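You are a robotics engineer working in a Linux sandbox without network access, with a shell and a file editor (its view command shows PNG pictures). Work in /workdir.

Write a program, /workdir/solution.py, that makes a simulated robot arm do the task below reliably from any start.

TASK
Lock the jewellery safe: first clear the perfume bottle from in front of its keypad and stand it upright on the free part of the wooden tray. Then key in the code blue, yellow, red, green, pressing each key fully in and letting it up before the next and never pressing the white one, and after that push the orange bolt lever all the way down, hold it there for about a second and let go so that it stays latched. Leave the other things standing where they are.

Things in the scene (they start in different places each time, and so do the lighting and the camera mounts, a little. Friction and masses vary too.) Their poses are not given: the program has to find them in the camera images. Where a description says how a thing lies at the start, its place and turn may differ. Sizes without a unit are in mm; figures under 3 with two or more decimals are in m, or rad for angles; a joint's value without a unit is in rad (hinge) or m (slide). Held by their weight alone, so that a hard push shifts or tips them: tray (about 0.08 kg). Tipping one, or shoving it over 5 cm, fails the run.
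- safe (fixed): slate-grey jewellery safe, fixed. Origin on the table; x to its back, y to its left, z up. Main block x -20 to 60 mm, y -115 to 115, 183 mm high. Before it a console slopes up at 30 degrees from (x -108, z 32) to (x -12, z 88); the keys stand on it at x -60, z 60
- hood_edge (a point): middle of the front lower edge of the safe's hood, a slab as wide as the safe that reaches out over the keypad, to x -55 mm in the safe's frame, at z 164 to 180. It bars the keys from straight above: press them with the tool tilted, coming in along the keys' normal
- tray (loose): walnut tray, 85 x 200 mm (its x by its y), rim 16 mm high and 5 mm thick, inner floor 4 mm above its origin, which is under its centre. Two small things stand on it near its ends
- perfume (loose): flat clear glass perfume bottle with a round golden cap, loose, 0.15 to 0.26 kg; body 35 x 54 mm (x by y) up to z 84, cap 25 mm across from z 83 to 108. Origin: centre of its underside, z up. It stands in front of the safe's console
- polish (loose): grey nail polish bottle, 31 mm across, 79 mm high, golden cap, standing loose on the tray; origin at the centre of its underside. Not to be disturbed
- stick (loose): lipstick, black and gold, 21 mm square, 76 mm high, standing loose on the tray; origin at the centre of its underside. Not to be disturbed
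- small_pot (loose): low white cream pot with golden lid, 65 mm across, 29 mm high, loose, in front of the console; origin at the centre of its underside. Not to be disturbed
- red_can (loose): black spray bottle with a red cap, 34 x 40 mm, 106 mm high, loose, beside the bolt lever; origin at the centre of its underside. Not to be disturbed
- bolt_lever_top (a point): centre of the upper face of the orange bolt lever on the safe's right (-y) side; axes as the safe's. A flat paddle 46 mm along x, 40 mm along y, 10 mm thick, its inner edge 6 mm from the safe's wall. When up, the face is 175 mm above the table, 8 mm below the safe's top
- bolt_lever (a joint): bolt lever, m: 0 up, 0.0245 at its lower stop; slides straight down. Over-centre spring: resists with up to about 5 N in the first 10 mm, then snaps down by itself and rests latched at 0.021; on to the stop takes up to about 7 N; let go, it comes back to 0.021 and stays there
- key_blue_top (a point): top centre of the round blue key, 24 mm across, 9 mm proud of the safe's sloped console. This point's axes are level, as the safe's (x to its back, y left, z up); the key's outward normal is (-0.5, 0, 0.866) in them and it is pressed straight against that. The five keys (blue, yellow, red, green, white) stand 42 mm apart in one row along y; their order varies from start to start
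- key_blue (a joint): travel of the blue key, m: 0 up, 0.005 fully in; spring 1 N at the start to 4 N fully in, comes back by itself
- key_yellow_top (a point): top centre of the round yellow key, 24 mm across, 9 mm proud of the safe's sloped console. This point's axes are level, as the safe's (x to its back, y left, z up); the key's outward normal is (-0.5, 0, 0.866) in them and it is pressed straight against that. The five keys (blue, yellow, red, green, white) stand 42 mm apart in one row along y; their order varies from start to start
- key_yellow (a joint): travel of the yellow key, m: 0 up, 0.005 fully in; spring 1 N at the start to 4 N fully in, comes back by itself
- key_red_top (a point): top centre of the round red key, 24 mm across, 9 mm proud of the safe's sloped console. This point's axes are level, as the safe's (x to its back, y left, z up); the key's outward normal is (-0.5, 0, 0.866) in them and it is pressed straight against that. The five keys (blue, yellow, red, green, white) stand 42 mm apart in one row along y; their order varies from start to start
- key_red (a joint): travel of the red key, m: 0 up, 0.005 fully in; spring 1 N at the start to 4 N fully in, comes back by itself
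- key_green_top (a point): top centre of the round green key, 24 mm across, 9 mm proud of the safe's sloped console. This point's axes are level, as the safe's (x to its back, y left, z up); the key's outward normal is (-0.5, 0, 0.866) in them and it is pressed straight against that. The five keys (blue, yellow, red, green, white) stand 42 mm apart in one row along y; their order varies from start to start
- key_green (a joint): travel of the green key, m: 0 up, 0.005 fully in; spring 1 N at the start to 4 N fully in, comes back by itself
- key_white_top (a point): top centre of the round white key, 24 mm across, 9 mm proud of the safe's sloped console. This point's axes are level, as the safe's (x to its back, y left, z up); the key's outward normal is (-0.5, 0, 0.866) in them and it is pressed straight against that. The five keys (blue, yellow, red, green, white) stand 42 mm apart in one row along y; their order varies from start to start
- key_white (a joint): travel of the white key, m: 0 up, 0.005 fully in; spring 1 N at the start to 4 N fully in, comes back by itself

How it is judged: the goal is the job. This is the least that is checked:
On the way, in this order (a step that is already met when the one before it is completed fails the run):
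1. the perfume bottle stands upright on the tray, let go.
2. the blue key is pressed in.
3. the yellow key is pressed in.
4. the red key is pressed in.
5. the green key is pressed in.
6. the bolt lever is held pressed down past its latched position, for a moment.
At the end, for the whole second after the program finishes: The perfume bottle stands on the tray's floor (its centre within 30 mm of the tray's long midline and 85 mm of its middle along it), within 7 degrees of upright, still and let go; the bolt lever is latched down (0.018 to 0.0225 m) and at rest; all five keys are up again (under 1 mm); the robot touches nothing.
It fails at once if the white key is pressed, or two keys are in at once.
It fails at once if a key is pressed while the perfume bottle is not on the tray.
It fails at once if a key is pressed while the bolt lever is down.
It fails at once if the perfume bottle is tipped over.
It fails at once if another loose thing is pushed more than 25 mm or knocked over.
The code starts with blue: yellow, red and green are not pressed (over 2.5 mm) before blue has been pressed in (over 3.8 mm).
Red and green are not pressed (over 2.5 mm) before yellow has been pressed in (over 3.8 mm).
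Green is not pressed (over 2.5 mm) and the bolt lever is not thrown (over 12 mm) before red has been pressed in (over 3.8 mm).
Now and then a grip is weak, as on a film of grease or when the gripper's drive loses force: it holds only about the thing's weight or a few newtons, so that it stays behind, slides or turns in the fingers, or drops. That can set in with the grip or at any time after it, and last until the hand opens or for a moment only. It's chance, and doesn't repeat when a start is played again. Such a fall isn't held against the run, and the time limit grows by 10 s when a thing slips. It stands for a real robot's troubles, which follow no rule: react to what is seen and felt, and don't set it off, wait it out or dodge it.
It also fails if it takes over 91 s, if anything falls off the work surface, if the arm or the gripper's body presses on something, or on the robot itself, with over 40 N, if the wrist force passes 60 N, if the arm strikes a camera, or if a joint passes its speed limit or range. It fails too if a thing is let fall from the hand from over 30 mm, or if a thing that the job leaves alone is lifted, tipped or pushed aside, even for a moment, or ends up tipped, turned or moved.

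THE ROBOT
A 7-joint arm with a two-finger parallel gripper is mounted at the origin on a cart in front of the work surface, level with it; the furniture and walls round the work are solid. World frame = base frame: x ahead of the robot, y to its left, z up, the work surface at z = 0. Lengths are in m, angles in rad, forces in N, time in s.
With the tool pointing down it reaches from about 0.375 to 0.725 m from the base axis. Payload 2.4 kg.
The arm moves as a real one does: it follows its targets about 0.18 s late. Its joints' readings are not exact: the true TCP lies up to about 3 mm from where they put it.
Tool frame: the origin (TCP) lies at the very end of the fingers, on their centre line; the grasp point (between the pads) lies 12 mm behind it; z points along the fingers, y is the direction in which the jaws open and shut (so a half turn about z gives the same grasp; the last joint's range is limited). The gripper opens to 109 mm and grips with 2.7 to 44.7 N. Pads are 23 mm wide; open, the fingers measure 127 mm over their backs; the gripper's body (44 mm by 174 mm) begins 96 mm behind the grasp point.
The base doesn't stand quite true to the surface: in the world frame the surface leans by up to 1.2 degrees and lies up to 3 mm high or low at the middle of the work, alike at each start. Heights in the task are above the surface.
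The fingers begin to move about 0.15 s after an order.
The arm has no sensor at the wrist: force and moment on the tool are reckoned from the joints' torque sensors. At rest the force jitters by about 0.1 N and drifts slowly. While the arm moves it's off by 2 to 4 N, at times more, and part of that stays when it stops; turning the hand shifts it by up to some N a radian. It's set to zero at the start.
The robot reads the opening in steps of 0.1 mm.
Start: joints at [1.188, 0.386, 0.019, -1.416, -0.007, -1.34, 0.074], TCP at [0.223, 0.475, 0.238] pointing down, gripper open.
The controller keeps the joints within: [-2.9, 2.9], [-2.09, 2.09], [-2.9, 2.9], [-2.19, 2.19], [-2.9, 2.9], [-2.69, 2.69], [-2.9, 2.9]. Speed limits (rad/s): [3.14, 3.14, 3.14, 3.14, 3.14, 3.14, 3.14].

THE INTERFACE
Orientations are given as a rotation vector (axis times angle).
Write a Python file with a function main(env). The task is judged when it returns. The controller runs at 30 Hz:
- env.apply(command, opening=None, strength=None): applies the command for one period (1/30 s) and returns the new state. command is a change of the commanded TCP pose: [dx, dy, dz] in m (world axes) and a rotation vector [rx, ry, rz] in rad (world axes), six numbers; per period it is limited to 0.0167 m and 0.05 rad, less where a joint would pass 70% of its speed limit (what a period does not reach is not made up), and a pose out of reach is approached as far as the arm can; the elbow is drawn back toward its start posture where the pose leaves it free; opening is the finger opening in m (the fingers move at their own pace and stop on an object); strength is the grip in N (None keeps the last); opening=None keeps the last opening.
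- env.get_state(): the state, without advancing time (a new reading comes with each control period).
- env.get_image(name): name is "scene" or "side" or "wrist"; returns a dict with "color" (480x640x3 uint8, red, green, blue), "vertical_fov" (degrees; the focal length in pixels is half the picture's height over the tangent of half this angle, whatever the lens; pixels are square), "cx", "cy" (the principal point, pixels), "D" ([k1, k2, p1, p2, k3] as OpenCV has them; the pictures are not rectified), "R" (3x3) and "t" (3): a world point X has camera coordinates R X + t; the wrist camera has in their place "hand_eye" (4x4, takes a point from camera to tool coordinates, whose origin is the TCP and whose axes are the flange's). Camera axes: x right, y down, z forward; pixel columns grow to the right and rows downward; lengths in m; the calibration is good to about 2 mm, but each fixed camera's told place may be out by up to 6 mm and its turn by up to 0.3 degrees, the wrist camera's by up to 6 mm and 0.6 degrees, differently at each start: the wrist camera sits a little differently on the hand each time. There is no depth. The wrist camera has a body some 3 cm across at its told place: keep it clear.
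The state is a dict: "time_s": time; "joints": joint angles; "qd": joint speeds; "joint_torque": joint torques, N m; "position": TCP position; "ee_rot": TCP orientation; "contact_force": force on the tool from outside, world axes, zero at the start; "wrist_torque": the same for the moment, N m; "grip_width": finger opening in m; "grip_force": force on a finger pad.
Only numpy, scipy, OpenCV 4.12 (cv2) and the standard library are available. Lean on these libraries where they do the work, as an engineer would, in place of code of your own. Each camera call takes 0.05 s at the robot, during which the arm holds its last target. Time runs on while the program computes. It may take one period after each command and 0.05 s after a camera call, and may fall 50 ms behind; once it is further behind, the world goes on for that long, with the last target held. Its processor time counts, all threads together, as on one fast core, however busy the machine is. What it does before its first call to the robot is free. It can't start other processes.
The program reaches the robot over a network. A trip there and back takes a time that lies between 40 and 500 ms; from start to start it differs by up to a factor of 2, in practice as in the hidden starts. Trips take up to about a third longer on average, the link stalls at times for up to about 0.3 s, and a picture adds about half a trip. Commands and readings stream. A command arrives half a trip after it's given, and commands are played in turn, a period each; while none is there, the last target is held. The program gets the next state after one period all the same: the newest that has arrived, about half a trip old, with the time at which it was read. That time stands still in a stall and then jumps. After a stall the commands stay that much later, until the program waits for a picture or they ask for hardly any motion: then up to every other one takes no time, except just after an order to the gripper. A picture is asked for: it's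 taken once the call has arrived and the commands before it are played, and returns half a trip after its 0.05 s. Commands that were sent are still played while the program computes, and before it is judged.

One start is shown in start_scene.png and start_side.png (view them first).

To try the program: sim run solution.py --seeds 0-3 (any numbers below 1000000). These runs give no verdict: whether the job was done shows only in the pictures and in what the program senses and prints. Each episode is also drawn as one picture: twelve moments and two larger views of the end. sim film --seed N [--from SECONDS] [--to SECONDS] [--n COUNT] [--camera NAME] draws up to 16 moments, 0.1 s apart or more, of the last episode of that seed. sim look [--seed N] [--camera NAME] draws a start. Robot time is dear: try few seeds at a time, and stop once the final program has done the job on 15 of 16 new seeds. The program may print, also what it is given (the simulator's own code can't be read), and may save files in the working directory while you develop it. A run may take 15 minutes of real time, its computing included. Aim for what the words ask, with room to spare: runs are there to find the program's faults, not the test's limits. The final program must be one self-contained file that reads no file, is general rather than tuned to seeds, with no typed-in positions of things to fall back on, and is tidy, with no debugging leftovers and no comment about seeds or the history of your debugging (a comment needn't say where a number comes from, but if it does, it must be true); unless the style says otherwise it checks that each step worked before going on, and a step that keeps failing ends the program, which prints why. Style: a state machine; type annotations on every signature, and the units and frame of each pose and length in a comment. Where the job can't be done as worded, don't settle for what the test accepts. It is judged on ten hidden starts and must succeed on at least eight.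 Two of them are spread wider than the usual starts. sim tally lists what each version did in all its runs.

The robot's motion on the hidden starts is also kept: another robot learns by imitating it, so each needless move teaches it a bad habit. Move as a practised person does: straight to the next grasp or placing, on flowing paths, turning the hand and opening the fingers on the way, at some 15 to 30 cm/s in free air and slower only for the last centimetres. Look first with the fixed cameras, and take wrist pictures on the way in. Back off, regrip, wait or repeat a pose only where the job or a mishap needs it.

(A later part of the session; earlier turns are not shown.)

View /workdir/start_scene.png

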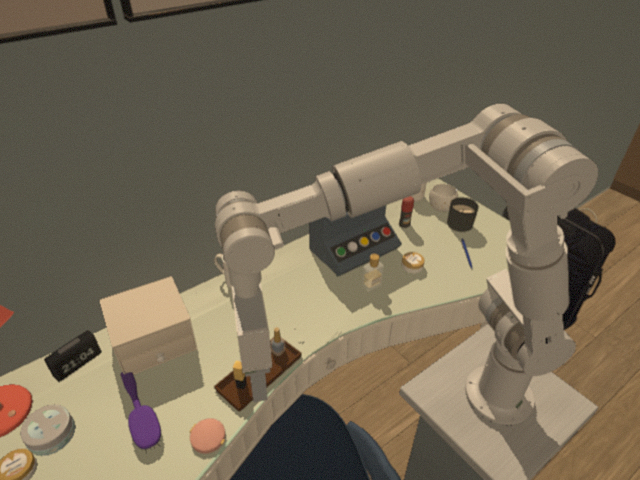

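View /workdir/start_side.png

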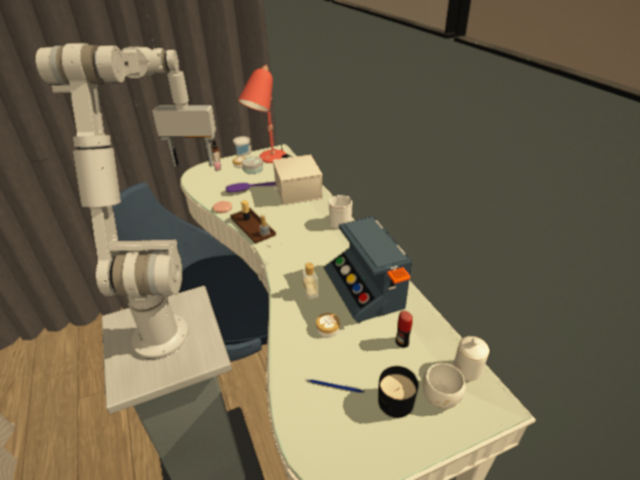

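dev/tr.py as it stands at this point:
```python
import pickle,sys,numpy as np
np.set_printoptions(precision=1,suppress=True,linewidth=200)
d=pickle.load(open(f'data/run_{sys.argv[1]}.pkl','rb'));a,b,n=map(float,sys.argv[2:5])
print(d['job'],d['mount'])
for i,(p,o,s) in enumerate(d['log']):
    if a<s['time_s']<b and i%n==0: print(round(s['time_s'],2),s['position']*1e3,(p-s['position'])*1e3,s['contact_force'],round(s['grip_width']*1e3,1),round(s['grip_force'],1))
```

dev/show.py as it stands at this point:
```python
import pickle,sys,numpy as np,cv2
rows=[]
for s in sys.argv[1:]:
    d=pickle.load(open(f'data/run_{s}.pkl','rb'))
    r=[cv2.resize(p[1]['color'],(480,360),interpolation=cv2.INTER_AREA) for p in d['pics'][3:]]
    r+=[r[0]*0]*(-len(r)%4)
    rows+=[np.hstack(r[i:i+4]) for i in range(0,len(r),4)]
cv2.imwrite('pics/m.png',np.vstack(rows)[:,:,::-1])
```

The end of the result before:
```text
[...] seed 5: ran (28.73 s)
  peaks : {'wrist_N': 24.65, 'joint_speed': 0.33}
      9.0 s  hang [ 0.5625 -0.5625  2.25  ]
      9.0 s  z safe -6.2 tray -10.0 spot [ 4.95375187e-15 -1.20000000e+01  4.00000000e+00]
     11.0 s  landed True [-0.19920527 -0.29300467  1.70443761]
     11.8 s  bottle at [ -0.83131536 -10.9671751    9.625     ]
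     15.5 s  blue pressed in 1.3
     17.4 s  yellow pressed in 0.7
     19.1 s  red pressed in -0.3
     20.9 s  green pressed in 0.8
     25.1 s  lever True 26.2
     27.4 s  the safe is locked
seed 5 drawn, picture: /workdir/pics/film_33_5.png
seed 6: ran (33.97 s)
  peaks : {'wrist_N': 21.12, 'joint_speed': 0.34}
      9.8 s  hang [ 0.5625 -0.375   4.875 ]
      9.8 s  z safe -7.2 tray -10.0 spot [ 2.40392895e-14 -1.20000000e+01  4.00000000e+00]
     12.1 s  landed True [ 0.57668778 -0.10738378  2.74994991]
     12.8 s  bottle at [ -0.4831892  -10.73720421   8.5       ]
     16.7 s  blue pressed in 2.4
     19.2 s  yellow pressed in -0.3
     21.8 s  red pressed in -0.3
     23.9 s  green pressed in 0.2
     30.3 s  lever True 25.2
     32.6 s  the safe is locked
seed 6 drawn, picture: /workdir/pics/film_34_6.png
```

```bash
cd /workdir; python3 dev/tr.py 1 21 24 2; python3 dev/tr.py 4 21 24 2;  python3 dev/tr.py 6 25 31 3; python3 dev/tr.py 2 8.8 12.5 3; sim film --seed 4 --from 20.5 --to 22.1 --n 8 --camera side
```

```text
{'keys_left': [], 'key_depth_error': np.float64(0.0033473444601652903), 'safe': (array([ 0.6,  0.1, -0. ]), np.float64(0.04906527082137462)), 'tray': (array([ 0.5,  0.4, -0. ]), np.float64(0.25902625193174733)), 'bottle': (array([ 0.4,  0.1, -0. ]), 0.17453292519943295), 'lever_up': array([ 0.6, -0.1,  0.2]), 'spot': array([ 0.5,  0.4, -0. ]), 'slots': {'blue': 0, 'yellow': 2, 'red': 1, 'green': 3}, 'width': 0.05256, 'hold_offset': array([0., 0., 0.])} [0. 0. 0.]
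21.06 [499.6 151.8 101.6] [ -4.9 -49.9  35.2] [-5.6 -1.  -1.2] 0.4 0.0
21.12 [497.9 144.  110.2] [ -2.4 -57.4  35.7] [-5.8  0.3 -2.4] 0.4 0.0
21.18 [497.1 135.6 117.4] [ -0.9 -64.3  37.5] [-4.3  1.1 -2.1] 0.4 0.0
21.26 [497.1 121.2 126.9] [ -0.1 -65.3  37.1] [-5.9  2.7 -2.1] 0.4 0.0
21.32 [496.6 106.1 135. ] [  1.1 -65.6  38.1] [-5.6  0.1 -1.7] 0.4 0.0
21.39 [496.9  90.9 143.7] [  1.6 -65.7  38.5] [-5.9  1.6 -1.5] 0.4 0.0
21.46 [497.8  75.7 152.5] [  1.4 -64.8  38.2] [-6.5  2.  -0.8] 0.4 0.0
21.52 [498.5  60.6 161.1] [  1.4 -61.3  36.5] [-4.   0.6 -1.4] 0.4 0.0
21.59 [499.3  45.2 170.1] [  3.2 -54.7  32.7] [-4.8 -0.1 -2.3] 0.4 0.0
21.65 [500.   31.7 177.9] [  7.1 -47.3  28.6] [-5.5  1.  -1.6] 0.4 0.0
21.72 [500.8  16.4 186.3] [ 13.1 -36.   22.7] [-5.   1.3 -1.9] 0.4 0.0
21.78 [501.7   2.6 193.7] [ 21.5 -24.3  16.8] [-4.7  1.3 -1.9] 0.4 0.0
21.84 [503.3  -6.3 198.9] [ 32.4 -15.3  11.9] [-6.   1.4 -0.9] 0.4 0.0
21.93 [507.9 -15.8 204.6] [43.3 -5.   6.2] [-7.9 -0.3 -2.3] 0.4 0.0
21.97 [511.3 -19.  207.2] [55.8 -1.   3.6] [-7.6  0.3 -3.1] 0.4 0.0
22.05 [521.3 -23.5 210.9] [58.8  4.1 -0.5] [-6.3  0.3 -1.2] 0.4 0.0
22.12 [533.9 -24.8 212.3] [55.9  5.9 -4.5] [-6.8 -0.7 -2.3] 0.4 0.0
22.18 [544.1 -24.8 212.8] [52.5  6.3 -9.8] [-6.9  0.6 -2. ] 0.4 0.0
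22.25 [560.3 -24.4 213.1] [ 40.8   6.1 -16.9] [-6.1 -0.3 -0.7] 0.4 0.0
22.32 [573.6 -23.9 212.5] [ 29.6   5.7 -23.5] [-5.9  0.5 -1.2] 0.4 0.0
22.38 [584.4 -23.5 210.4] [ 19.3   5.3 -27.7] [-4.8  0.4 -0.6] 0.4 0.0
22.46 [593.2 -23.  205.7] [ 10.5   4.9 -28.3] [-5.5 -0.8 -1.4] 0.4 0.0
22.52 [598.6 -22.8 199.8] [  5.1   4.6 -27. ] [-5.9  0.   0.1] 0.4 0.0
22.59 [602.9 -22.1 194.5] [  0.8   3.9 -25.5] [-6.   1.3  0.4] 0.4 0.0
22.66 [604.7 -21.4 188.5] [ -1.    3.2 -22.8] [-5.3  0.4 -0.9] 0.4 0.0
22.73 [605.  -20.8 182.6] [ -1.3   2.6 -19.6] [-4.9  0.6 -1. ] 0.4 0.0
22.79 [605.3 -20.8 180.5] [ -1.6   2.6 -19.9] [-22.2   4.6  28. ] 0.4 14.7
22.86 [605.4 -20.8 180.3] [ -1.7   2.6 -21.7] [-32.8   4.5  41.2] 0.4 21.0
{'keys_left': [], 'key_depth_error': np.float64(0.0021087691012639516), 'safe': (array([ 0.6,  0.1, -0. ]), np.float64(-0.21127499869757194)), 'tray': (array([ 0.5,  0.3, -0. ]), np.float64(3.075135995720842)), 'bottle': (array([ 0.4,  0.1, -0. ]), -0.03490658503988659), 'lever_up': array([ 0.6, -0.1,  0.2]), 'spot': array([ 0.5,  0.3, -0. ]), 'slots': {'blue': 3, 'yellow': 2, 'red': 0, 'green': 1}, 'width': 0.052416000000000004, 'hold_offset': array([0., 0., 0.])} [-0. -0. -0.]
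21.02 [501.2  -2.3 202.2] [ 30.3 -13.7   9.7] [-0.1  5.3 -2. ] 0.4 0.0
21.09 [505.6  -7.8 206.9] [ 41.6 -11.5   5. ] [-1.   6.2  0. ] 0.4 0.0
21.16 [512.8 -11.8 210.5] [ 48.8 -10.6   1.3] [ 0.4  5.  -0.2] 0.4 0.0
21.23 [522.9 -14.4 212.6] [ 50.1 -10.4  -1.5] [ 0.3  3.8 -1.1] 0.4 0.0
21.29 [535.8 -16.8 213.6] [45.7 -9.9 -5.7] [-0.1  4.8 -1.3] 0.4 0.0
21.36 [549.5 -20.1 214. ] [ 38.1  -7.9 -11.3] [ 0.2  6.3 -2.4] 0.4 0.0
21.43 [562.2 -23.4 213.7] [ 29.2  -5.4 -18.2] [ 0.8  5.7 -1.4] 0.4 0.0
21.49 [572.8 -27.  211.9] [ 20.2  -2.1 -23.5] [ 1.4  5.9 -1.4] 0.4 0.0
21.55 [579.7 -30.4 208.7] [ 13.7   1.2 -26.5] [-0.   3.9 -0.4] 0.4 0.0
21.62 [586.5 -31.8 202.7] [  6.9   2.5 -25.8] [ 1.8  5.9 -0.5] 0.4 0.0
21.69 [590.9 -32.3 196.9] [  2.5   3.1 -24.5] [1.6 4.3 0.2] 0.4 0.0
21.75 [593.6 -32.  192. ] [ -0.2   2.8 -23.4] [ 0.5  4.8 -0.4] 0.4 0.0
21.82 [594.4 -31.6 184.9] [ -0.9   2.4 -19.5] [ 1.5  5.1 -0.9] 0.4 0.0
21.89 [594.8 -31.4 180.6] [ -1.3   2.1 -17.9] [-16.1   7.8  25.7] 0.4 13.5
21.96 [594.9 -31.4 180.3] [ -1.4   2.2 -20. ] [-24.7  10.9  35.5] 0.4 18.5
{'keys_left': [], 'key_depth_error': np.float64(0.001911799834367618), 'safe': (array([ 0.6, -0.1, -0. ]), np.float64(0.23079097151851316)), 'tray': (array([ 0.4,  0.2, -0. ]), np.float64(0.22255555622508416)), 'bottle': (array([ 0.5, -0.1, -0. ]), -0.2792526803190927), 'lever_up': array([ 0.7, -0.2,  0.2]), 'spot': array([ 0.4,  0.2, -0. ]), 'slots': {'blue': 4, 'yellow': 2, 'red': 0, 'green': 1}, 'width': 0.052416000000000004, 'hold_offset': array([0., 0., 0.])} [-0. -0.  0.]
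25.09 [ 555.5 -200.1  166.6] [ 29.9 -32.1  45.4] [ 2.2 -1.7  1.8] 0.4 0.0
25.2 [ 559.  -217.3  185.1] [ 44.7 -11.1  27.5] [ 1.6 -1.7  2.3] 0.4 0.0
25.3 [ 562.2 -232.1  199. ] [64.7  9.1 13.6] [ 0.6 -2.3  2.5] 0.4 0.0
25.39 [ 569.4 -238.1  206.8] [75.7 19.4  5. ] [ 1.6 -2.5  3.2] 0.4 0.0
25.5 [ 582.8 -240.4  211.6] [74.1 24.4 -5.4] [-0.2 -2.8  2. ] 0.4 0.0
25.59 [ 598.7 -239.6  212.9] [ 64.7  25.2 -16.9] [ 0.7 -3.6  2. ] 0.4 0.0
25.69 [ 620.5 -233.3  213.3] [ 44.8  19.3 -27.6] [ 1.  -3.1  2.7] 0.4 0.0
25.8 [ 641.5 -222.9  211.8] [ 23.8   9.  -34.3] [ 2.6 -0.3  3. ] 0.4 0.0
25.9 [ 653.1 -221.3  205.8] [ 12.2   7.3 -34.8] [ 1.3 -3.7  2.8] 0.4 0.0
26.0 [ 660.7 -218.2  196.8] [  4.6   4.3 -30.9] [ 1.7 -2.8  1.4] 0.4 0.0
26.01 [ 661.3 -218.1  196.2] [  4.1   4.2 -34.2] [ 1.2 -2.7  1.3] 0.4 0.0
26.2 [ 666.2 -215.5  180.3] [ -0.8   1.5 -21.4] [ 1.4 -2.2  2.2] 0.4 0.0
26.3 [ 666.5 -214.8  173.9] [ -1.2   0.9 -17.4] [-0.8 -3.1  6.4] 0.4 1.9
26.39 [ 666.6 -214.9  169.9] [ -1.2   0.9 -15.2] [-0.9 -2.5  7.8] 0.4 2.1
26.49 [ 666.4 -214.8  164.6] [ -1.    0.9 -11.4] [ 1.4 -2.8  2.6] 0.4 0.0
26.6 [ 666.  -214.8  160.3] [-0.7  0.8 -7.6] [ 1.6 -1.3  3.1] 0.4 0.0
26.69 [ 666.  -214.9  158.1] [-0.7  1.  -5.4] [ 2.4 -2.   3.3] 0.4 0.0
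26.79 [ 666.1 -214.9  156.3] [-0.7  1.  -3.6] [ 2.1 -2.   3.9] 0.4 0.0
26.89 [ 666.1 -214.8  155. ] [-0.7  0.9 -2.5] [ 1.3 -1.9  3.4] 0.4 0.0
26.99 [ 666.1 -214.9  154.5] [-0.7  1.  -2.7] [ 1.5 -2.6  3. ] 0.4 0.0
27.09 [ 666.1 -215.   154.3] [-0.7  1.1 -2.7] [ 1.1 -3.   3.4] 0.4 0.0
27.19 [ 666.1 -215.   154.1] [-0.7  1.1 -2.7] [ 1.5 -3.   3.5] 0.4 0.0
27.3 [ 666.1 -215.   153.8] [-0.7  1.1 -2.7] [ 1.5 -2.8  4.3] 0.4 0.2
27.39 [ 666.1 -215.   153.6] [-0.7  1.1 -2.7] [ 1.3 -2.8  4.7] 0.4 0.4
27.5 [ 666.1 -215.   153.3] [-0.7  1.1 -2.7] [ 1.6 -2.5  4.6] 0.4 0.6
27.58 [ 666.1 -215.   153.2] [-0.8  1.1 -2.8] [ 1.2 -2.3  5.2] 0.4 0.7
27.7 [ 666.1 -215.   152.9] [-0.8  1.1 -2.7] [ 0.7 -2.3  5.4] 0.4 0.9
27.79 [ 666.1 -215.   152.8] [-0.8  1.1 -2.7] [ 0.  -2.2  5.7] 0.4 1.0
27.89 [ 666.1 -215.   152.6] [-0.8  1.1 -2.7] [-0.2 -2.3  6.1] 0.4 1.2
28.0 [ 666.1 -215.   152.4] [-0.8  1.1 -2.7] [-0.  -2.3  6. ] 0.4 1.4
28.09 [ 666.1 -215.   152.2] [-0.8  1.1 -2.7] [-0.4 -2.4  6.7] 0.4 1.5
28.19 [ 666.1 -215.   152.1] [-0.8  1.1 -2.7] [-0.4 -2.5  7.1] 0.4 1.7
28.3 [ 666.1 -215.   151.9] [-0.8  1.1 -2.7] [-0.3 -1.8  7.3] 0.4 1.9
28.4 [ 666.2 -215.   151.7] [-0.8  1.1 -2.7] [-0.3 -1.9  7.2] 0.4 2.1
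28.49 [ 666.2 -215.   151.5] [-0.8  1.1 -2.7] [-0.3 -1.8  7. ] 0.4 2.3
28.59 [ 666.2 -215.   151.3] [-0.8  1.1 -2.7] [-0.6 -2.2  7.7] 0.4 2.5
28.69 [ 666.2 -215.   151.1] [-0.8  1.1 -2.8] [-0.9 -2.4  7.4] 0.4 2.6
28.78 [ 666.2 -215.   151. ] [-0.8  1.1 -2.8] [-0.8 -2.6  8.1] 0.4 2.8
28.89 [ 666.2 -215.   150.8] [-0.8  1.1 -2.8] [-1.4 -2.9  8.2] 0.4 2.9
28.99 [ 666.2 -215.   150.7] [-0.8  1.1 -2.8] [-1.7 -3.   8.3] 0.4 3.0
29.09 [ 666.2 -215.1  150.7] [-0.8  1.1 -2.8] [-1.6 -2.6  8.3] 0.4 3.1
29.19 [ 666.2 -215.1  150.6] [-0.8  1.1 -2.8] [-1.9 -3.2  8.6] 0.4 3.2
29.29 [ 666.2 -215.1  150.5] [-0.8  1.1 -2.8] [-2.6 -3.1  9.5] 0.4 3.7
29.39 [ 666.2 -215.1  150.5] [-0.9  1.1 -2.8] [-3.  -2.6 10.3] 0.4 4.1
29.5 [ 666.2 -215.1  150.4] [-0.9  1.1 -2.8] [-3.5 -2.7 11. ] 0.4 4.4
29.59 [ 666.2 -215.1  150.4] [-0.9  1.1 -2.8] [-3.5 -2.3 11.5] 0.4 4.8
29.7 [ 666.2 -215.1  150.4] [-0.9  1.2 -2.8] [-3.8 -2.4 12.3] 0.4 5.1
29.79 [ 666.3 -215.1  150.4] [-0.9  1.2 -2.8] [-4.1 -2.2 13. ] 0.4 5.4
29.9 [ 666.3 -215.1  150.4] [-0.9  1.2 -2.8] [-4.6 -2.1 13.6] 0.4 5.6
30.0 [ 666.3 -215.1  150.3] [-0.9  1.2 -2.8] [-5.1 -1.9 14.3] 0.4 5.9
30.1 [ 666.3 -215.1  150.3] [-0.9  1.2 -2.8] [-5.1 -1.7 14.6] 0.4 6.1
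30.19 [ 666.3 -215.1  150.3] [-0.9  1.2 -2.8] [-5.4 -1.5 15.2] 0.4 6.3
30.29 [ 666.3 -215.1  150.3] [-0.9  1.2 -2.8] [-5.7 -1.6 15.5] 0.4 6.5
30.4 [ 666.3 -215.1  150.3] [-0.9  1.2 -2.9] [-5.9 -1.8 16.1] 0.4 6.8
30.5 [ 666.3 -215.1  150.3] [-0.9  1.2 -3.1] [-6.1 -1.5 16.7] 0.4 7.1
30.59 [ 666.3 -215.1  150.2] [-0.9  1.2 -3.2] [-6.7 -1.2 17.4] 0.4 7.4
30.69 [ 666.3 -215.1  150.2] [-0.9  1.2 -3.2] [-7.2 -1.1 18.3] 0.4 7.9
30.8 [ 666.3 -215.1  150.2] [-1.   1.2 -3.3] [-7.6 -0.9 19.3] 0.4 8.3
30.84 [ 666.3 -215.1  150.2] [-1.   1.2 -3.2] [-7.6 -0.7 19.5] 0.4 8.5
{'keys_left': [], 'key_depth_error': np.float64(0.0015458992191883405), 'safe': (array([ 0.6,  0. , -0. ]), np.float64(-0.17049877582466594)), 'tray': (array([ 0.5,  0.3, -0. ]), np.float64(2.9199509415789535)), 'bottle': (array([ 0.5,  0.1, -0. ]), 0.15707963267948966), 'lever_up': array([ 0.6, -0.1,  0.2]), 'spot': array([ 0.5,  0.3, -0. ]), 'slots': {'blue': 1, 'yellow': 2, 'red': 3, 'green': 0}, 'width': 0.052416000000000004, 'hold_offset': array([0., 0., 0.])} [ 0. -0.  0.]
8.92 [512.6 317.6  92.8] [-0.9  1.2 -4.6] [ 1.7 -0.9 -1.9] 52.4 23.2
9.03 [512.5 317.7  92.3] [ -0.8   1.  -13.1] [ 1.3 -0.6 -2. ] 52.4 23.2
9.12 [512.6 317.7  91.4] [ -0.8   0.8 -23.8] [ 1.1  0.1 -0.8] 52.4 23.2
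9.21 [512.7 317.8  87.5] [ -0.9   0.7 -28.5] [-0.2 -1.1 -1.8] 52.4 23.2
9.32 [512.6 317.6  77.8] [ -0.7   0.8 -24.3] [-0.7 -0.2 -1.3] 52.4 23.2
9.42 [512.3 317.4  67.8] [ -0.4   1.  -17.8] [-0.2 -1.1 -1.8] 52.4 23.2
9.52 [512.3 317.2  60.1] [ -0.4   1.2 -12.4] [-0.2 -1.3 -1.8] 52.4 23.2
9.62 [512.4 317.3  54.9] [-0.5  1.2 -8.7] [-0.4  0.2 -0.8] 52.4 23.2
9.62 [512.4 317.3  54.9] [-0.5  1.2 -8.7] [-0.4  0.2 -0.8] 52.4 23.2
9.81 [512.5 317.3  49.5] [-0.6  1.1 -3.5] [-0.6  0.2 -1.6] 52.4 23.2
9.92 [512.6 317.4  48.4] [-0.7  1.1 -3.7] [-0.2 -0.6 -2.9] 52.4 23.2
10.02 [512.5 317.3  48. ] [-0.6  1.2 -4. ] [-0.3 -0.6 -2.5] 52.4 23.2
10.12 [512.3 317.1  47.5] [-0.4  1.3 -3.9] [ 0.4 -0.7 -2.7] 52.4 23.2
10.22 [512.2 317.1  46.7] [-0.4  1.3 -3.8] [ 0.5 -0.8 -2.4] 52.4 23.2
10.32 [512.4 317.3  46.4] [-0.5  1.2 -4.1] [ 0.6 -0.7  1.2] 52.4 23.2
10.42 [512.3 317.2  45.8] [-0.5  1.2 -3.9] [ 0.4 -0.8  1.7] 52.4 23.2
10.51 [512.3 317.1  45.1] [-0.5  1.3 -4. ] [-0.  -0.9  1.4] 52.4 23.2
10.61 [512.4 317.1  44.3] [-0.5  1.3 -4.1] [-0.  -1.3  1.6] 52.4 23.2
10.72 [512.4 317.   43.8] [-0.5  1.4 -4. ] [ 1.2 -0.1  1.9] 52.4 23.2
10.82 [512.4 317.   43.2] [-0.5  1.4 -4. ] [ 0.8 -1.1  1.9] 52.4 23.2
10.93 [512.4 316.9  42.4] [-0.5  1.5 -3.9] [ 0.8 -1.7  1.6] 52.4 23.2
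11.03 [512.4 316.9  41.7] [-0.5  1.5 -3.9] [ 0.7 -2.2  2.2] 52.4 23.2
11.12 [512.4 316.9  41.1] [-0.5  1.5 -4. ] [ 0.9 -1.3  2.5] 52.4 23.2
11.22 [512.4 316.8  40.5] [-0.5  1.6 -3.9] [ 0.7 -0.9  2.8] 52.4 23.2
11.32 [512.3 316.8  39.8] [-0.5  1.6 -3.9] [ 0.4 -1.3  3.5] 52.4 23.2
11.42 [512.4 316.8  39.1] [-0.5  1.6 -3.9] [-0.1 -1.1  3.4] 52.4 23.2
11.52 [512.4 317.   38.5] [-0.5  1.4 -3.9] [-0.  -1.6  2.7] 52.4 23.2
11.62 [512.5 317.2  37.9] [-0.6  1.2 -4. ] [-0.6 -0.7  2.3] 52.4 23.2
11.72 [512.5 317.4  37.3] [-0.6  1.  -4. ] [ 0.1 -1.5  2.6] 52.4 23.2
11.82 [512.6 317.6  36.7] [-0.7  0.9 -3.9] [ 0.6 -1.4  3.2] 52.4 23.2
11.91 [512.6 317.6  36.5] [-0.7  0.8 -1.6] [ 0.2 -1.2  6.6] 52.3 35.0
12.03 [512.6 317.6  36.5] [-0.7  0.8 -1.5] [-0.1 -1.7 10.5] 52.3 35.0
12.11 [512.6 317.6  36.5] [-0.7  0.8 -1.5] [-0.7 -1.9 12.2] 52.3 35.0
12.21 [512.7 317.7  36.5] [-0.8  0.7 -1.5] [-0.3 -2.3  9.2] 52.3 35.0
12.32 [513.1 318.4  36.1] [-1.3  0.  -1.1] [ 1.  -1.1 -0.1] 55.4 0.0
picture: /workdir/pics/part_0_4.png
```

```bash
cd /workdir; python3 dev/tr.py 2 5.2 9 2 | tail -n +2; python3 dev/tr.py 6 5.6 7.6 1| tail -n +2;python3 dev/tr.py 6 11.5 13 2| tail -n +2; python3 dev/show.py 2 4 5 6
```

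View /workdir/pics/m.png

```text
5.25 [485.4 103.7 105.5] [ -1.   -2.2 -42.7] [-1.1 -1.6 -0.5] 84.1 0.0
5.32 [485.4 102.9  95. ] [ -1.   -1.4 -38.6] [-1.3 -1.6  0.3] 84.0 0.0
5.38 [485.4 102.3  85.9] [ -1.1  -0.7 -34.2] [-2.3 -0.9  0.4] 84.0 0.0
5.45 [485.4 101.4  74.8] [ -1.1   0.2 -26.6] [-1.3 -1.5 -1. ] 84.0 0.0
5.51 [485.5 100.6  67.5] [ -1.1   0.9 -21.8] [-1.8 -1.7 -0.4] 84.0 0.0
5.58 [485.5  99.8  60.7] [ -1.2   1.7 -17. ] [-1.5 -1.5  0.5] 84.0 0.0
5.64 [485.3 100.1  55.4] [ -1.    1.5 -13.1] [-1.1 -0.8  0.8] 84.0 0.0
5.69 [485.3 100.2  52.3] [ -0.9   1.3 -11.1] [-1.  -1.6  0.7] 84.0 0.0
5.78 [485.2 100.3  48.2] [-0.9  1.2 -7.4] [-1.1 -1.4  1.9] 84.0 0.0
5.84 [485.2 100.4  46.3] [-0.9  1.2 -5.5] [-1.6 -2.   1.2] 84.0 0.0
5.9 [485.2 100.4  44.8] [-0.8  1.1 -4. ] [-2.2 -0.7  1.1] 84.0 0.0
5.97 [485.1 100.5  43.5] [-0.8  1.1 -2.7] [-1.8 -1.   1. ] 84.0 0.0
6.04 [485.1 100.5  42.9] [-0.8  1.1 -2.1] [-1.3 -0.7  0.5] 82.4 0.0
6.09 [485.1 100.5  42.7] [-0.8  1.1 -1.9] [-1.3 -0.3  0.6] 77.0 0.0
6.17 [485.1 100.5  42.5] [-0.8  1.1 -1.7] [-1.1 -0.6  0.8] 65.7 0.0
6.24 [485.1 100.5  42.4] [-0.7  1.1 -1.6] [-0.8 -0.8  0.7] 56.0 0.0
6.3 [485.1 100.7  42.3] [-0.8  0.8 -1.6] [-0.2 -2.7  0.4] 52.4 35.0
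6.38 [485.1 100.7  42.3] [-0.8  0.8 -0.7] [-0.6 -2.3  2.6] 52.4 35.0
6.44 [485.1 100.7  42.3] [-0.8  0.9  3.1] [-0.7 -2.1  3.8] 52.4 35.0
6.51 [485.1 100.9  42.1] [-0.8  0.7 10.1] [-1.5 -2.6  2. ] 52.4 24.3
6.58 [485.1 100.9  42.1] [-0.8  0.7 20.1] [-1.3 -2.6  1.6] 52.4 23.2
6.64 [484.3 100.7  42.3] [ 0.   0.8 32.8] [-0.4 -0.9 -2.2] 52.4 23.2
6.72 [481.4  99.9  45.4] [ 2.9  1.6 45.8] [-0.2 -1.3 -5. ] 52.4 23.2
6.78 [480.7  99.6  51.1] [ 3.6  2.1 56.6] [-1.  -2.2 -3.5] 52.4 23.2
6.84 [482.5  99.7  60.9] [ 2.   3.8 60.4] [-1.  -1.8 -3.5] 52.4 23.2
6.91 [483.6  99.8  73.3] [ 1.5  7.8 58.2] [-2.4 -1.1 -4.7] 52.4 23.2
6.98 [483.7  99.9  89.7] [ 2.2 14.  49.5] [-1.  -2.1 -1.9] 52.4 23.2
7.04 [484.  100.3 102.8] [ 3.  22.  42.1] [-1.2 -0.8 -2.5] 52.4 23.2
7.1 [484.3 101.3 114.6] [ 4.  32.1 33.7] [-2.  -2.5 -1.8] 52.4 23.2
7.18 [484.3 105.8 128.2] [ 5.8 42.  21.2] [-2.9 -1.8 -0.9] 52.4 23.2
7.24 [485.  110.1 135.5] [ 7.1 53.3 13.9] [-1.8 -2.1 -2.5] 52.4 23.2
7.3 [486.  116.5 141.2] [ 8.1 62.6  8.3] [-0.7 -3.  -2.2] 52.4 23.2
7.38 [487.7 128.  146. ] [ 8.4 66.7  3.4] [-0.4 -2.2 -2.3] 52.4 23.2
7.45 [489.9 142.8 149.7] [ 8.1 67.5 -0.3] [-1.3 -1.9 -3.2] 52.4 23.2
7.51 [491.7 155.7 150.9] [ 8.3 70.2 -1.4] [-0.7 -2.9 -2.6] 52.4 23.2
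7.58 [493.6 170.9 151.4] [ 8.4 70.7 -2. ] [ 1.1 -1.9 -1.9] 52.4 23.2
7.64 [495.5 186.3 151.6] [ 8.4 70.9 -2.1] [-0.7 -1.6 -2.3] 52.4 23.2
7.71 [497.6 201.8 151.7] [ 8.4 71.8 -2.2] [ 0.3 -1.6 -3. ] 52.4 23.2
7.78 [499.9 219.3 151.7] [ 8.  69.6 -3.3] [-0.7 -1.5 -2.6] 52.4 23.2
7.85 [502.  234.9 151.7] [ 7.4 65.9 -6.3] [-1.  -0.6 -2.5] 52.4 23.2
7.92 [504.1 250.7 151.8] [  6.4  58.8 -11. ] [ 1.2 -0.9 -2.2] 52.4 23.2
7.97 [506.  264.6 151.5] [  5.2  50.4 -17.1] [ 0.3 -0.9 -2.1] 52.4 23.2
8.05 [508.9 282.4 150.1] [  2.7  35.8 -23.7] [ 1.5  1.3 -0.7] 52.4 23.2
8.1 [509.3 292.7 148.1] [  2.4  26.1 -31.2] [ 0.4 -1.8 -1.4] 52.4 23.2
8.18 [509.4 304.9 143.2] [  2.3  13.9 -33.8] [-0.5  0.1 -2.3] 52.4 23.2
8.22 [510.4 309.5 138.8] [  1.3   9.3 -35. ] [-0.2 -1.9 -2. ] 52.4 23.2
8.31 [511.3 315.6 129.7] [  0.4   3.2 -30. ] [-0.   0.1 -3. ] 52.4 23.2
8.38 [512.9 317.8 122.1] [ -1.2   1.  -25.4] [ 0.4  0.1 -1.3] 52.4 23.2
8.44 [513.1 317.7 114.5] [ -1.4   1.1 -20.2] [ 2.1  0.  -2.5] 52.4 23.2
8.51 [513.2 317.4 108.4] [ -1.5   1.4 -15.7] [ 0.2 -0.4 -2.1] 52.4 23.2
8.57 [513.1 317.2 103.6] [ -1.4   1.5 -12.2] [-0.3 -0.9 -3. ] 52.4 23.2
8.64 [513.  317.2 100. ] [-1.3  1.6 -9.6] [ 0.4 -1.7 -1.4] 52.4 23.2
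8.92 [512.6 317.6  92.8] [-0.9  1.2 -4.6] [ 1.7 -0.9 -1.9] 52.4 23.2
8.98 [512.5 317.6  92.4] [-0.8  1.1 -9.5] [ 1.7 -0.3 -2. ] 52.4 23.2
5.63 [ 467.4 -106.4   93.7] [ -1.    0.4 -34.3] [ 2.6 -4.6  0.3] 84.0 0.0
5.66 [ 467.1 -106.4   89.8] [ -0.6   0.4 -33.3] [ 3.3 -4.1  0.9] 84.0 0.0
5.69 [ 466.7 -106.4   84.6] [ -0.3   0.4 -30.6] [ 1.1 -4.1  0.4] 84.0 0.0
5.73 [ 466.4 -106.5   78.4] [  0.    0.6 -26.6] [ 0.7 -3.9  0.7] 84.0 0.0
5.77 [ 466.2 -106.7   73.8] [  0.3   0.7 -23.9] [ 0.  -4.1  0.3] 84.0 0.0
5.79 [ 466.1 -106.7   70.6] [  0.4   0.8 -22.3] [ 0.7 -5.4 -0.1] 84.0 0.0
5.83 [ 466.  -106.7   65.8] [  0.4   0.7 -18.9] [ 1.7 -5.3  0.6] 84.0 0.0
5.86 [ 466.  -106.7   63.2] [  0.4   0.7 -17.5] [ 2.4 -5.  -1. ] 84.0 0.0
5.89 [ 466.1 -106.7   60.1] [  0.3   0.7 -15.4] [ 2.7 -5.   0.7] 84.0 0.0
5.93 [ 466.3 -106.7   56.7] [  0.1   0.7 -13. ] [ 1.5 -5.3  0.3] 84.0 0.0
5.96 [ 466.4 -106.7   55. ] [ -0.    0.7 -12. ] [ 1.1 -3.8 -0.8] 84.0 0.0
6.0 [ 466.7 -106.6   52.4] [ -0.2   0.6 -10.2] [ 0.5 -4.  -0.8] 84.0 0.0
6.03 [ 466.8 -106.5   50.7] [-0.3  0.6 -9. ] [ 1.7 -2.6  0. ] 84.0 0.0
6.07 [ 466.8 -106.6   49.2] [-0.4  0.6 -8. ] [ 1.9 -3.3  0.4] 84.0 0.0
6.09 [ 466.9 -106.7   48.2] [-0.4  0.7 -7.5] [ 1.6 -4.1  1.4] 84.0 0.0
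6.12 [ 466.9 -106.7   47.1] [-0.5  0.8 -6.3] [ 1.7 -4.   1.4] 84.0 0.0
6.16 [ 467.  -106.8   46.1] [-0.5  0.8 -5.3] [ 2.1 -4.2  0.9] 84.0 0.0
6.2 [ 467.  -106.9   45. ] [-0.6  0.9 -4.3] [ 2.3 -4.5  0.9] 84.0 0.0
6.23 [ 467.  -106.9   44.3] [-0.6  0.9 -3.5] [ 2.2 -3.7  0.8] 84.0 0.0
6.27 [ 467.  -106.9   43.7] [-0.6  1.  -2.9] [ 1.8 -3.9  1.3] 84.0 0.0
6.3 [ 467.  -107.    43.3] [-0.6  1.  -2.5] [ 1.8 -3.5  1. ] 84.0 0.0
6.33 [ 467.  -107.    42.9] [-0.6  1.  -2.2] [ 2.  -3.5  0.9] 83.4 0.0
6.37 [ 467.  -107.    42.6] [-0.6  1.  -1.8] [ 1.5 -3.8  0.5] 80.8 0.0
6.4 [ 467.  -107.    42.3] [-0.5  1.1 -1.5] [ 0.7 -4.3  0.2] 77.0 0.0
6.43 [ 466.9 -107.    42. ] [-0.5  1.1 -1.2] [ 0.8 -4.7  0.8] 72.7 0.0
6.46 [ 466.8 -107.1   41.8] [-0.4  1.1 -1. ] [ 1.1 -5.   0.5] 69.3 0.0
6.5 [ 466.7 -107.1   41.5] [-0.3  1.1 -0.7] [ 0.8 -4.8  0.1] 63.4 0.0
6.53 [ 466.6 -107.1   41.3] [-0.2  1.1 -0.5] [ 0.1 -4.7 -0.2] 59.6 0.0
6.57 [ 466.6 -107.    41. ] [-0.2  1.  -0.2] [ 0.3 -4.6  1.6] 53.6 1.7
6.59 [ 466.7 -106.9   41. ] [-0.3  0.9 -0.2] [ 1.3 -4.3 -0.3] 52.4 34.9
6.62 [ 466.7 -106.9   41. ] [-0.2  0.9 -0.2] [ 1.3 -4.2 -0.5] 52.4 34.9
6.65 [ 466.7 -106.9   41. ] [-0.2  0.9 -0.2] [ 1.2 -4.3 -1.2] 52.4 34.9
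6.7 [ 466.7 -106.9   41. ] [-0.2  0.9  0.7] [ 1.5 -4.4 -2.2] 52.4 34.9
6.72 [ 466.6 -106.9   41. ] [-0.2  0.9  2.1] [ 1.6 -4.2 -2.6] 52.4 34.9
6.76 [ 466.6 -107.    41.1] [-0.1  1.   4.4] [ 1.4 -4.3 -2.8] 52.4 34.9
6.8 [ 466.6 -107.    41.2] [-0.1  1.   7.3] [ 1.5 -3.9 -2.8] 52.4 34.9
6.83 [ 466.6 -107.    41.4] [-0.2  1.  11. ] [ 1.6 -4.  -3.4] 52.4 34.9
6.85 [ 466.7 -107.    41.6] [-0.2  1.  15.5] [ 1.5 -4.  -3.2] 52.4 34.9
6.89 [ 466.8 -107.1   42.4] [-0.4  1.1 20.1] [ 1.5 -4.3 -2.5] 52.4 34.9
6.92 [ 467.  -107.2   43.4] [-0.5  1.2 25.3] [ 1.7 -4.1 -2.9] 52.4 34.9
6.96 [ 466.5 -107.1   44.9] [-0.1  1.2 30.7] [ 2.5 -4.5 -3.3] 52.4 34.9
6.99 [ 465.5 -106.9   47.2] [ 1.   0.9 36.2] [ 1.2 -4.3 -3.3] 52.4 34.9
7.03 [ 464.4 -106.6   50.2] [ 2.   0.6 41.7] [ 0.3 -4.4 -2.4] 52.4 34.9
7.07 [ 464.3 -106.5   55.1] [ 2.1  0.6 45.4] [ 1.  -4.6 -4.4] 52.4 34.9
7.09 [ 464.7 -106.6   58.6] [ 1.7  0.7 49.8] [ 1.2 -5.3 -2.9] 52.4 34.9
7.13 [ 465.6 -106.8   65.4] [ 0.8  1.4 50.1] [ 0.9 -5.3 -3.4] 52.4 34.9
7.16 [ 466.  -106.9   70. ] [ 0.2  2.7 51.8] [ 1.8 -3.7 -2.8] 52.4 34.9
7.19 [ 466.6 -107.2   76.8] [-0.6  4.7 50.7] [ 1.7 -5.7 -2.5] 52.4 34.9
7.23 [ 466.7 -107.2   86. ] [-1.   7.1 46.5] [ 1.5 -3.8 -3.4] 52.4 34.9
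7.27 [ 466.7 -107.1   93.5] [-1.4  9.8 43.1] [ 1.3 -3.9 -1.7] 52.4 34.9
7.29 [ 466.9 -107.    99.1] [-1.9 13.  41.2] [ 1.1 -3.5 -1.9] 52.4 34.9
7.33 [ 467.1 -106.6  108.1] [-2.6 16.6 35.4] [ 1.7 -4.5 -2.5] 52.4 34.9
7.36 [ 467.  -106.2  113.2] [-3.1 20.6 32.8] [ 1.7 -5.1 -1.2] 52.4 34.9
7.39 [ 466.8 -105.5  119.5] [-3.5 25.2 28.6] [ 1.9 -4.8 -1.7] 52.4 34.9
7.42 [ 466.3 -104.6  125.2] [-3.9 30.2 24.4] [ 3.  -3.2 -2. ] 52.4 34.9
7.47 [ 465.6 -103.3  131.5] [-4.  35.5 19. ] [ 0.8 -5.9 -1.4] 52.4 34.9
7.5 [ 465.  -101.2  135.9] [-4.3 40.7 14.9] [ 0.8 -6.5 -1.9] 52.4 34.9
7.53 [464.6 -97.4 139.7] [-4.7 43.9 11.1] [ 1.8 -5.9 -2.1] 52.4 34.9
7.56 [464.3 -94.1 142.1] [-5.3 47.3  8.7] [ 2.6 -5.5 -2.2] 52.4 34.9
11.53 [423.5 233.9  47.2] [-0.4  1.3 -2.6] [-3.2 -0.2 -1.4] 52.4 34.9
11.58 [423.5 233.9  47. ] [-0.4  1.2 -2.7] [-3.2 -0.4 -1.6] 52.4 34.9
11.66 [423.6 234.   46.7] [-0.5  1.2 -2.7] [-3.1 -0.7 -1.5] 52.4 34.9
11.72 [423.6 234.   46.5] [-0.6  1.2 -2.7] [-3.3 -0.3 -1. ] 52.4 34.9
11.78 [423.7 234.   46.3] [-0.6  1.2 -2.7] [-3.  -0.3 -1.1] 52.4 34.9
11.86 [423.7 234.   46. ] [-0.6  1.1 -2.6] [-3.4 -0.5 -1.3] 52.4 34.9
11.93 [423.7 234.   45.9] [-0.6  1.1 -2.8] [-3.6 -0.4  0.3] 52.4 34.9
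11.99 [423.7 234.1  45.9] [-0.6  1.1 -2.8] [-4.5 -0.5  2. ] 52.4 34.9
12.06 [423.8 234.1  45.9] [-0.7  1.  -2.8] [-5.  -0.6  3.8] 52.4 34.9
12.12 [424.  234.2  45.9] [-0.9  1.  -0.2] [-5.7 -1.2  5.4] 52.4 34.9
12.19 [424.  234.2  45.8] [-0.9  1.  -0.2] [-6.3 -1.2  7.3] 52.4 34.8
12.22 [424.  234.2  45.8] [-0.9  1.  -0.2] [-6.4 -1.3  7.6] 52.4 34.8
12.22 [424.  234.2  45.8] [-0.9  1.  -0.2] [-6.4 -1.3  7.6] 52.4 34.8
12.39 [424.3 234.3  45.9] [-1.2  0.8 -0.3] [-4.1 -1.5 -0.3] 52.4 34.9
12.46 [424.1 234.2  46.2] [-1.1  1.  -0.5] [-3.8 -1.   1.8] 54.1 0.0
12.53 [423.9 234.   46.5] [-0.9  1.2 -0.8] [-3.1 -1.1  1.8] 61.5 0.0
12.87 [423.8 234.1  47.3] [-0.8  1.1  0.7] [-3.  -0.9  0.2] 82.4 0.0
12.93 [423.8 234.1  47.3] [-0.7  1.1  6.1] [-2.8 -0.8  0.4] 82.4 0.0
```

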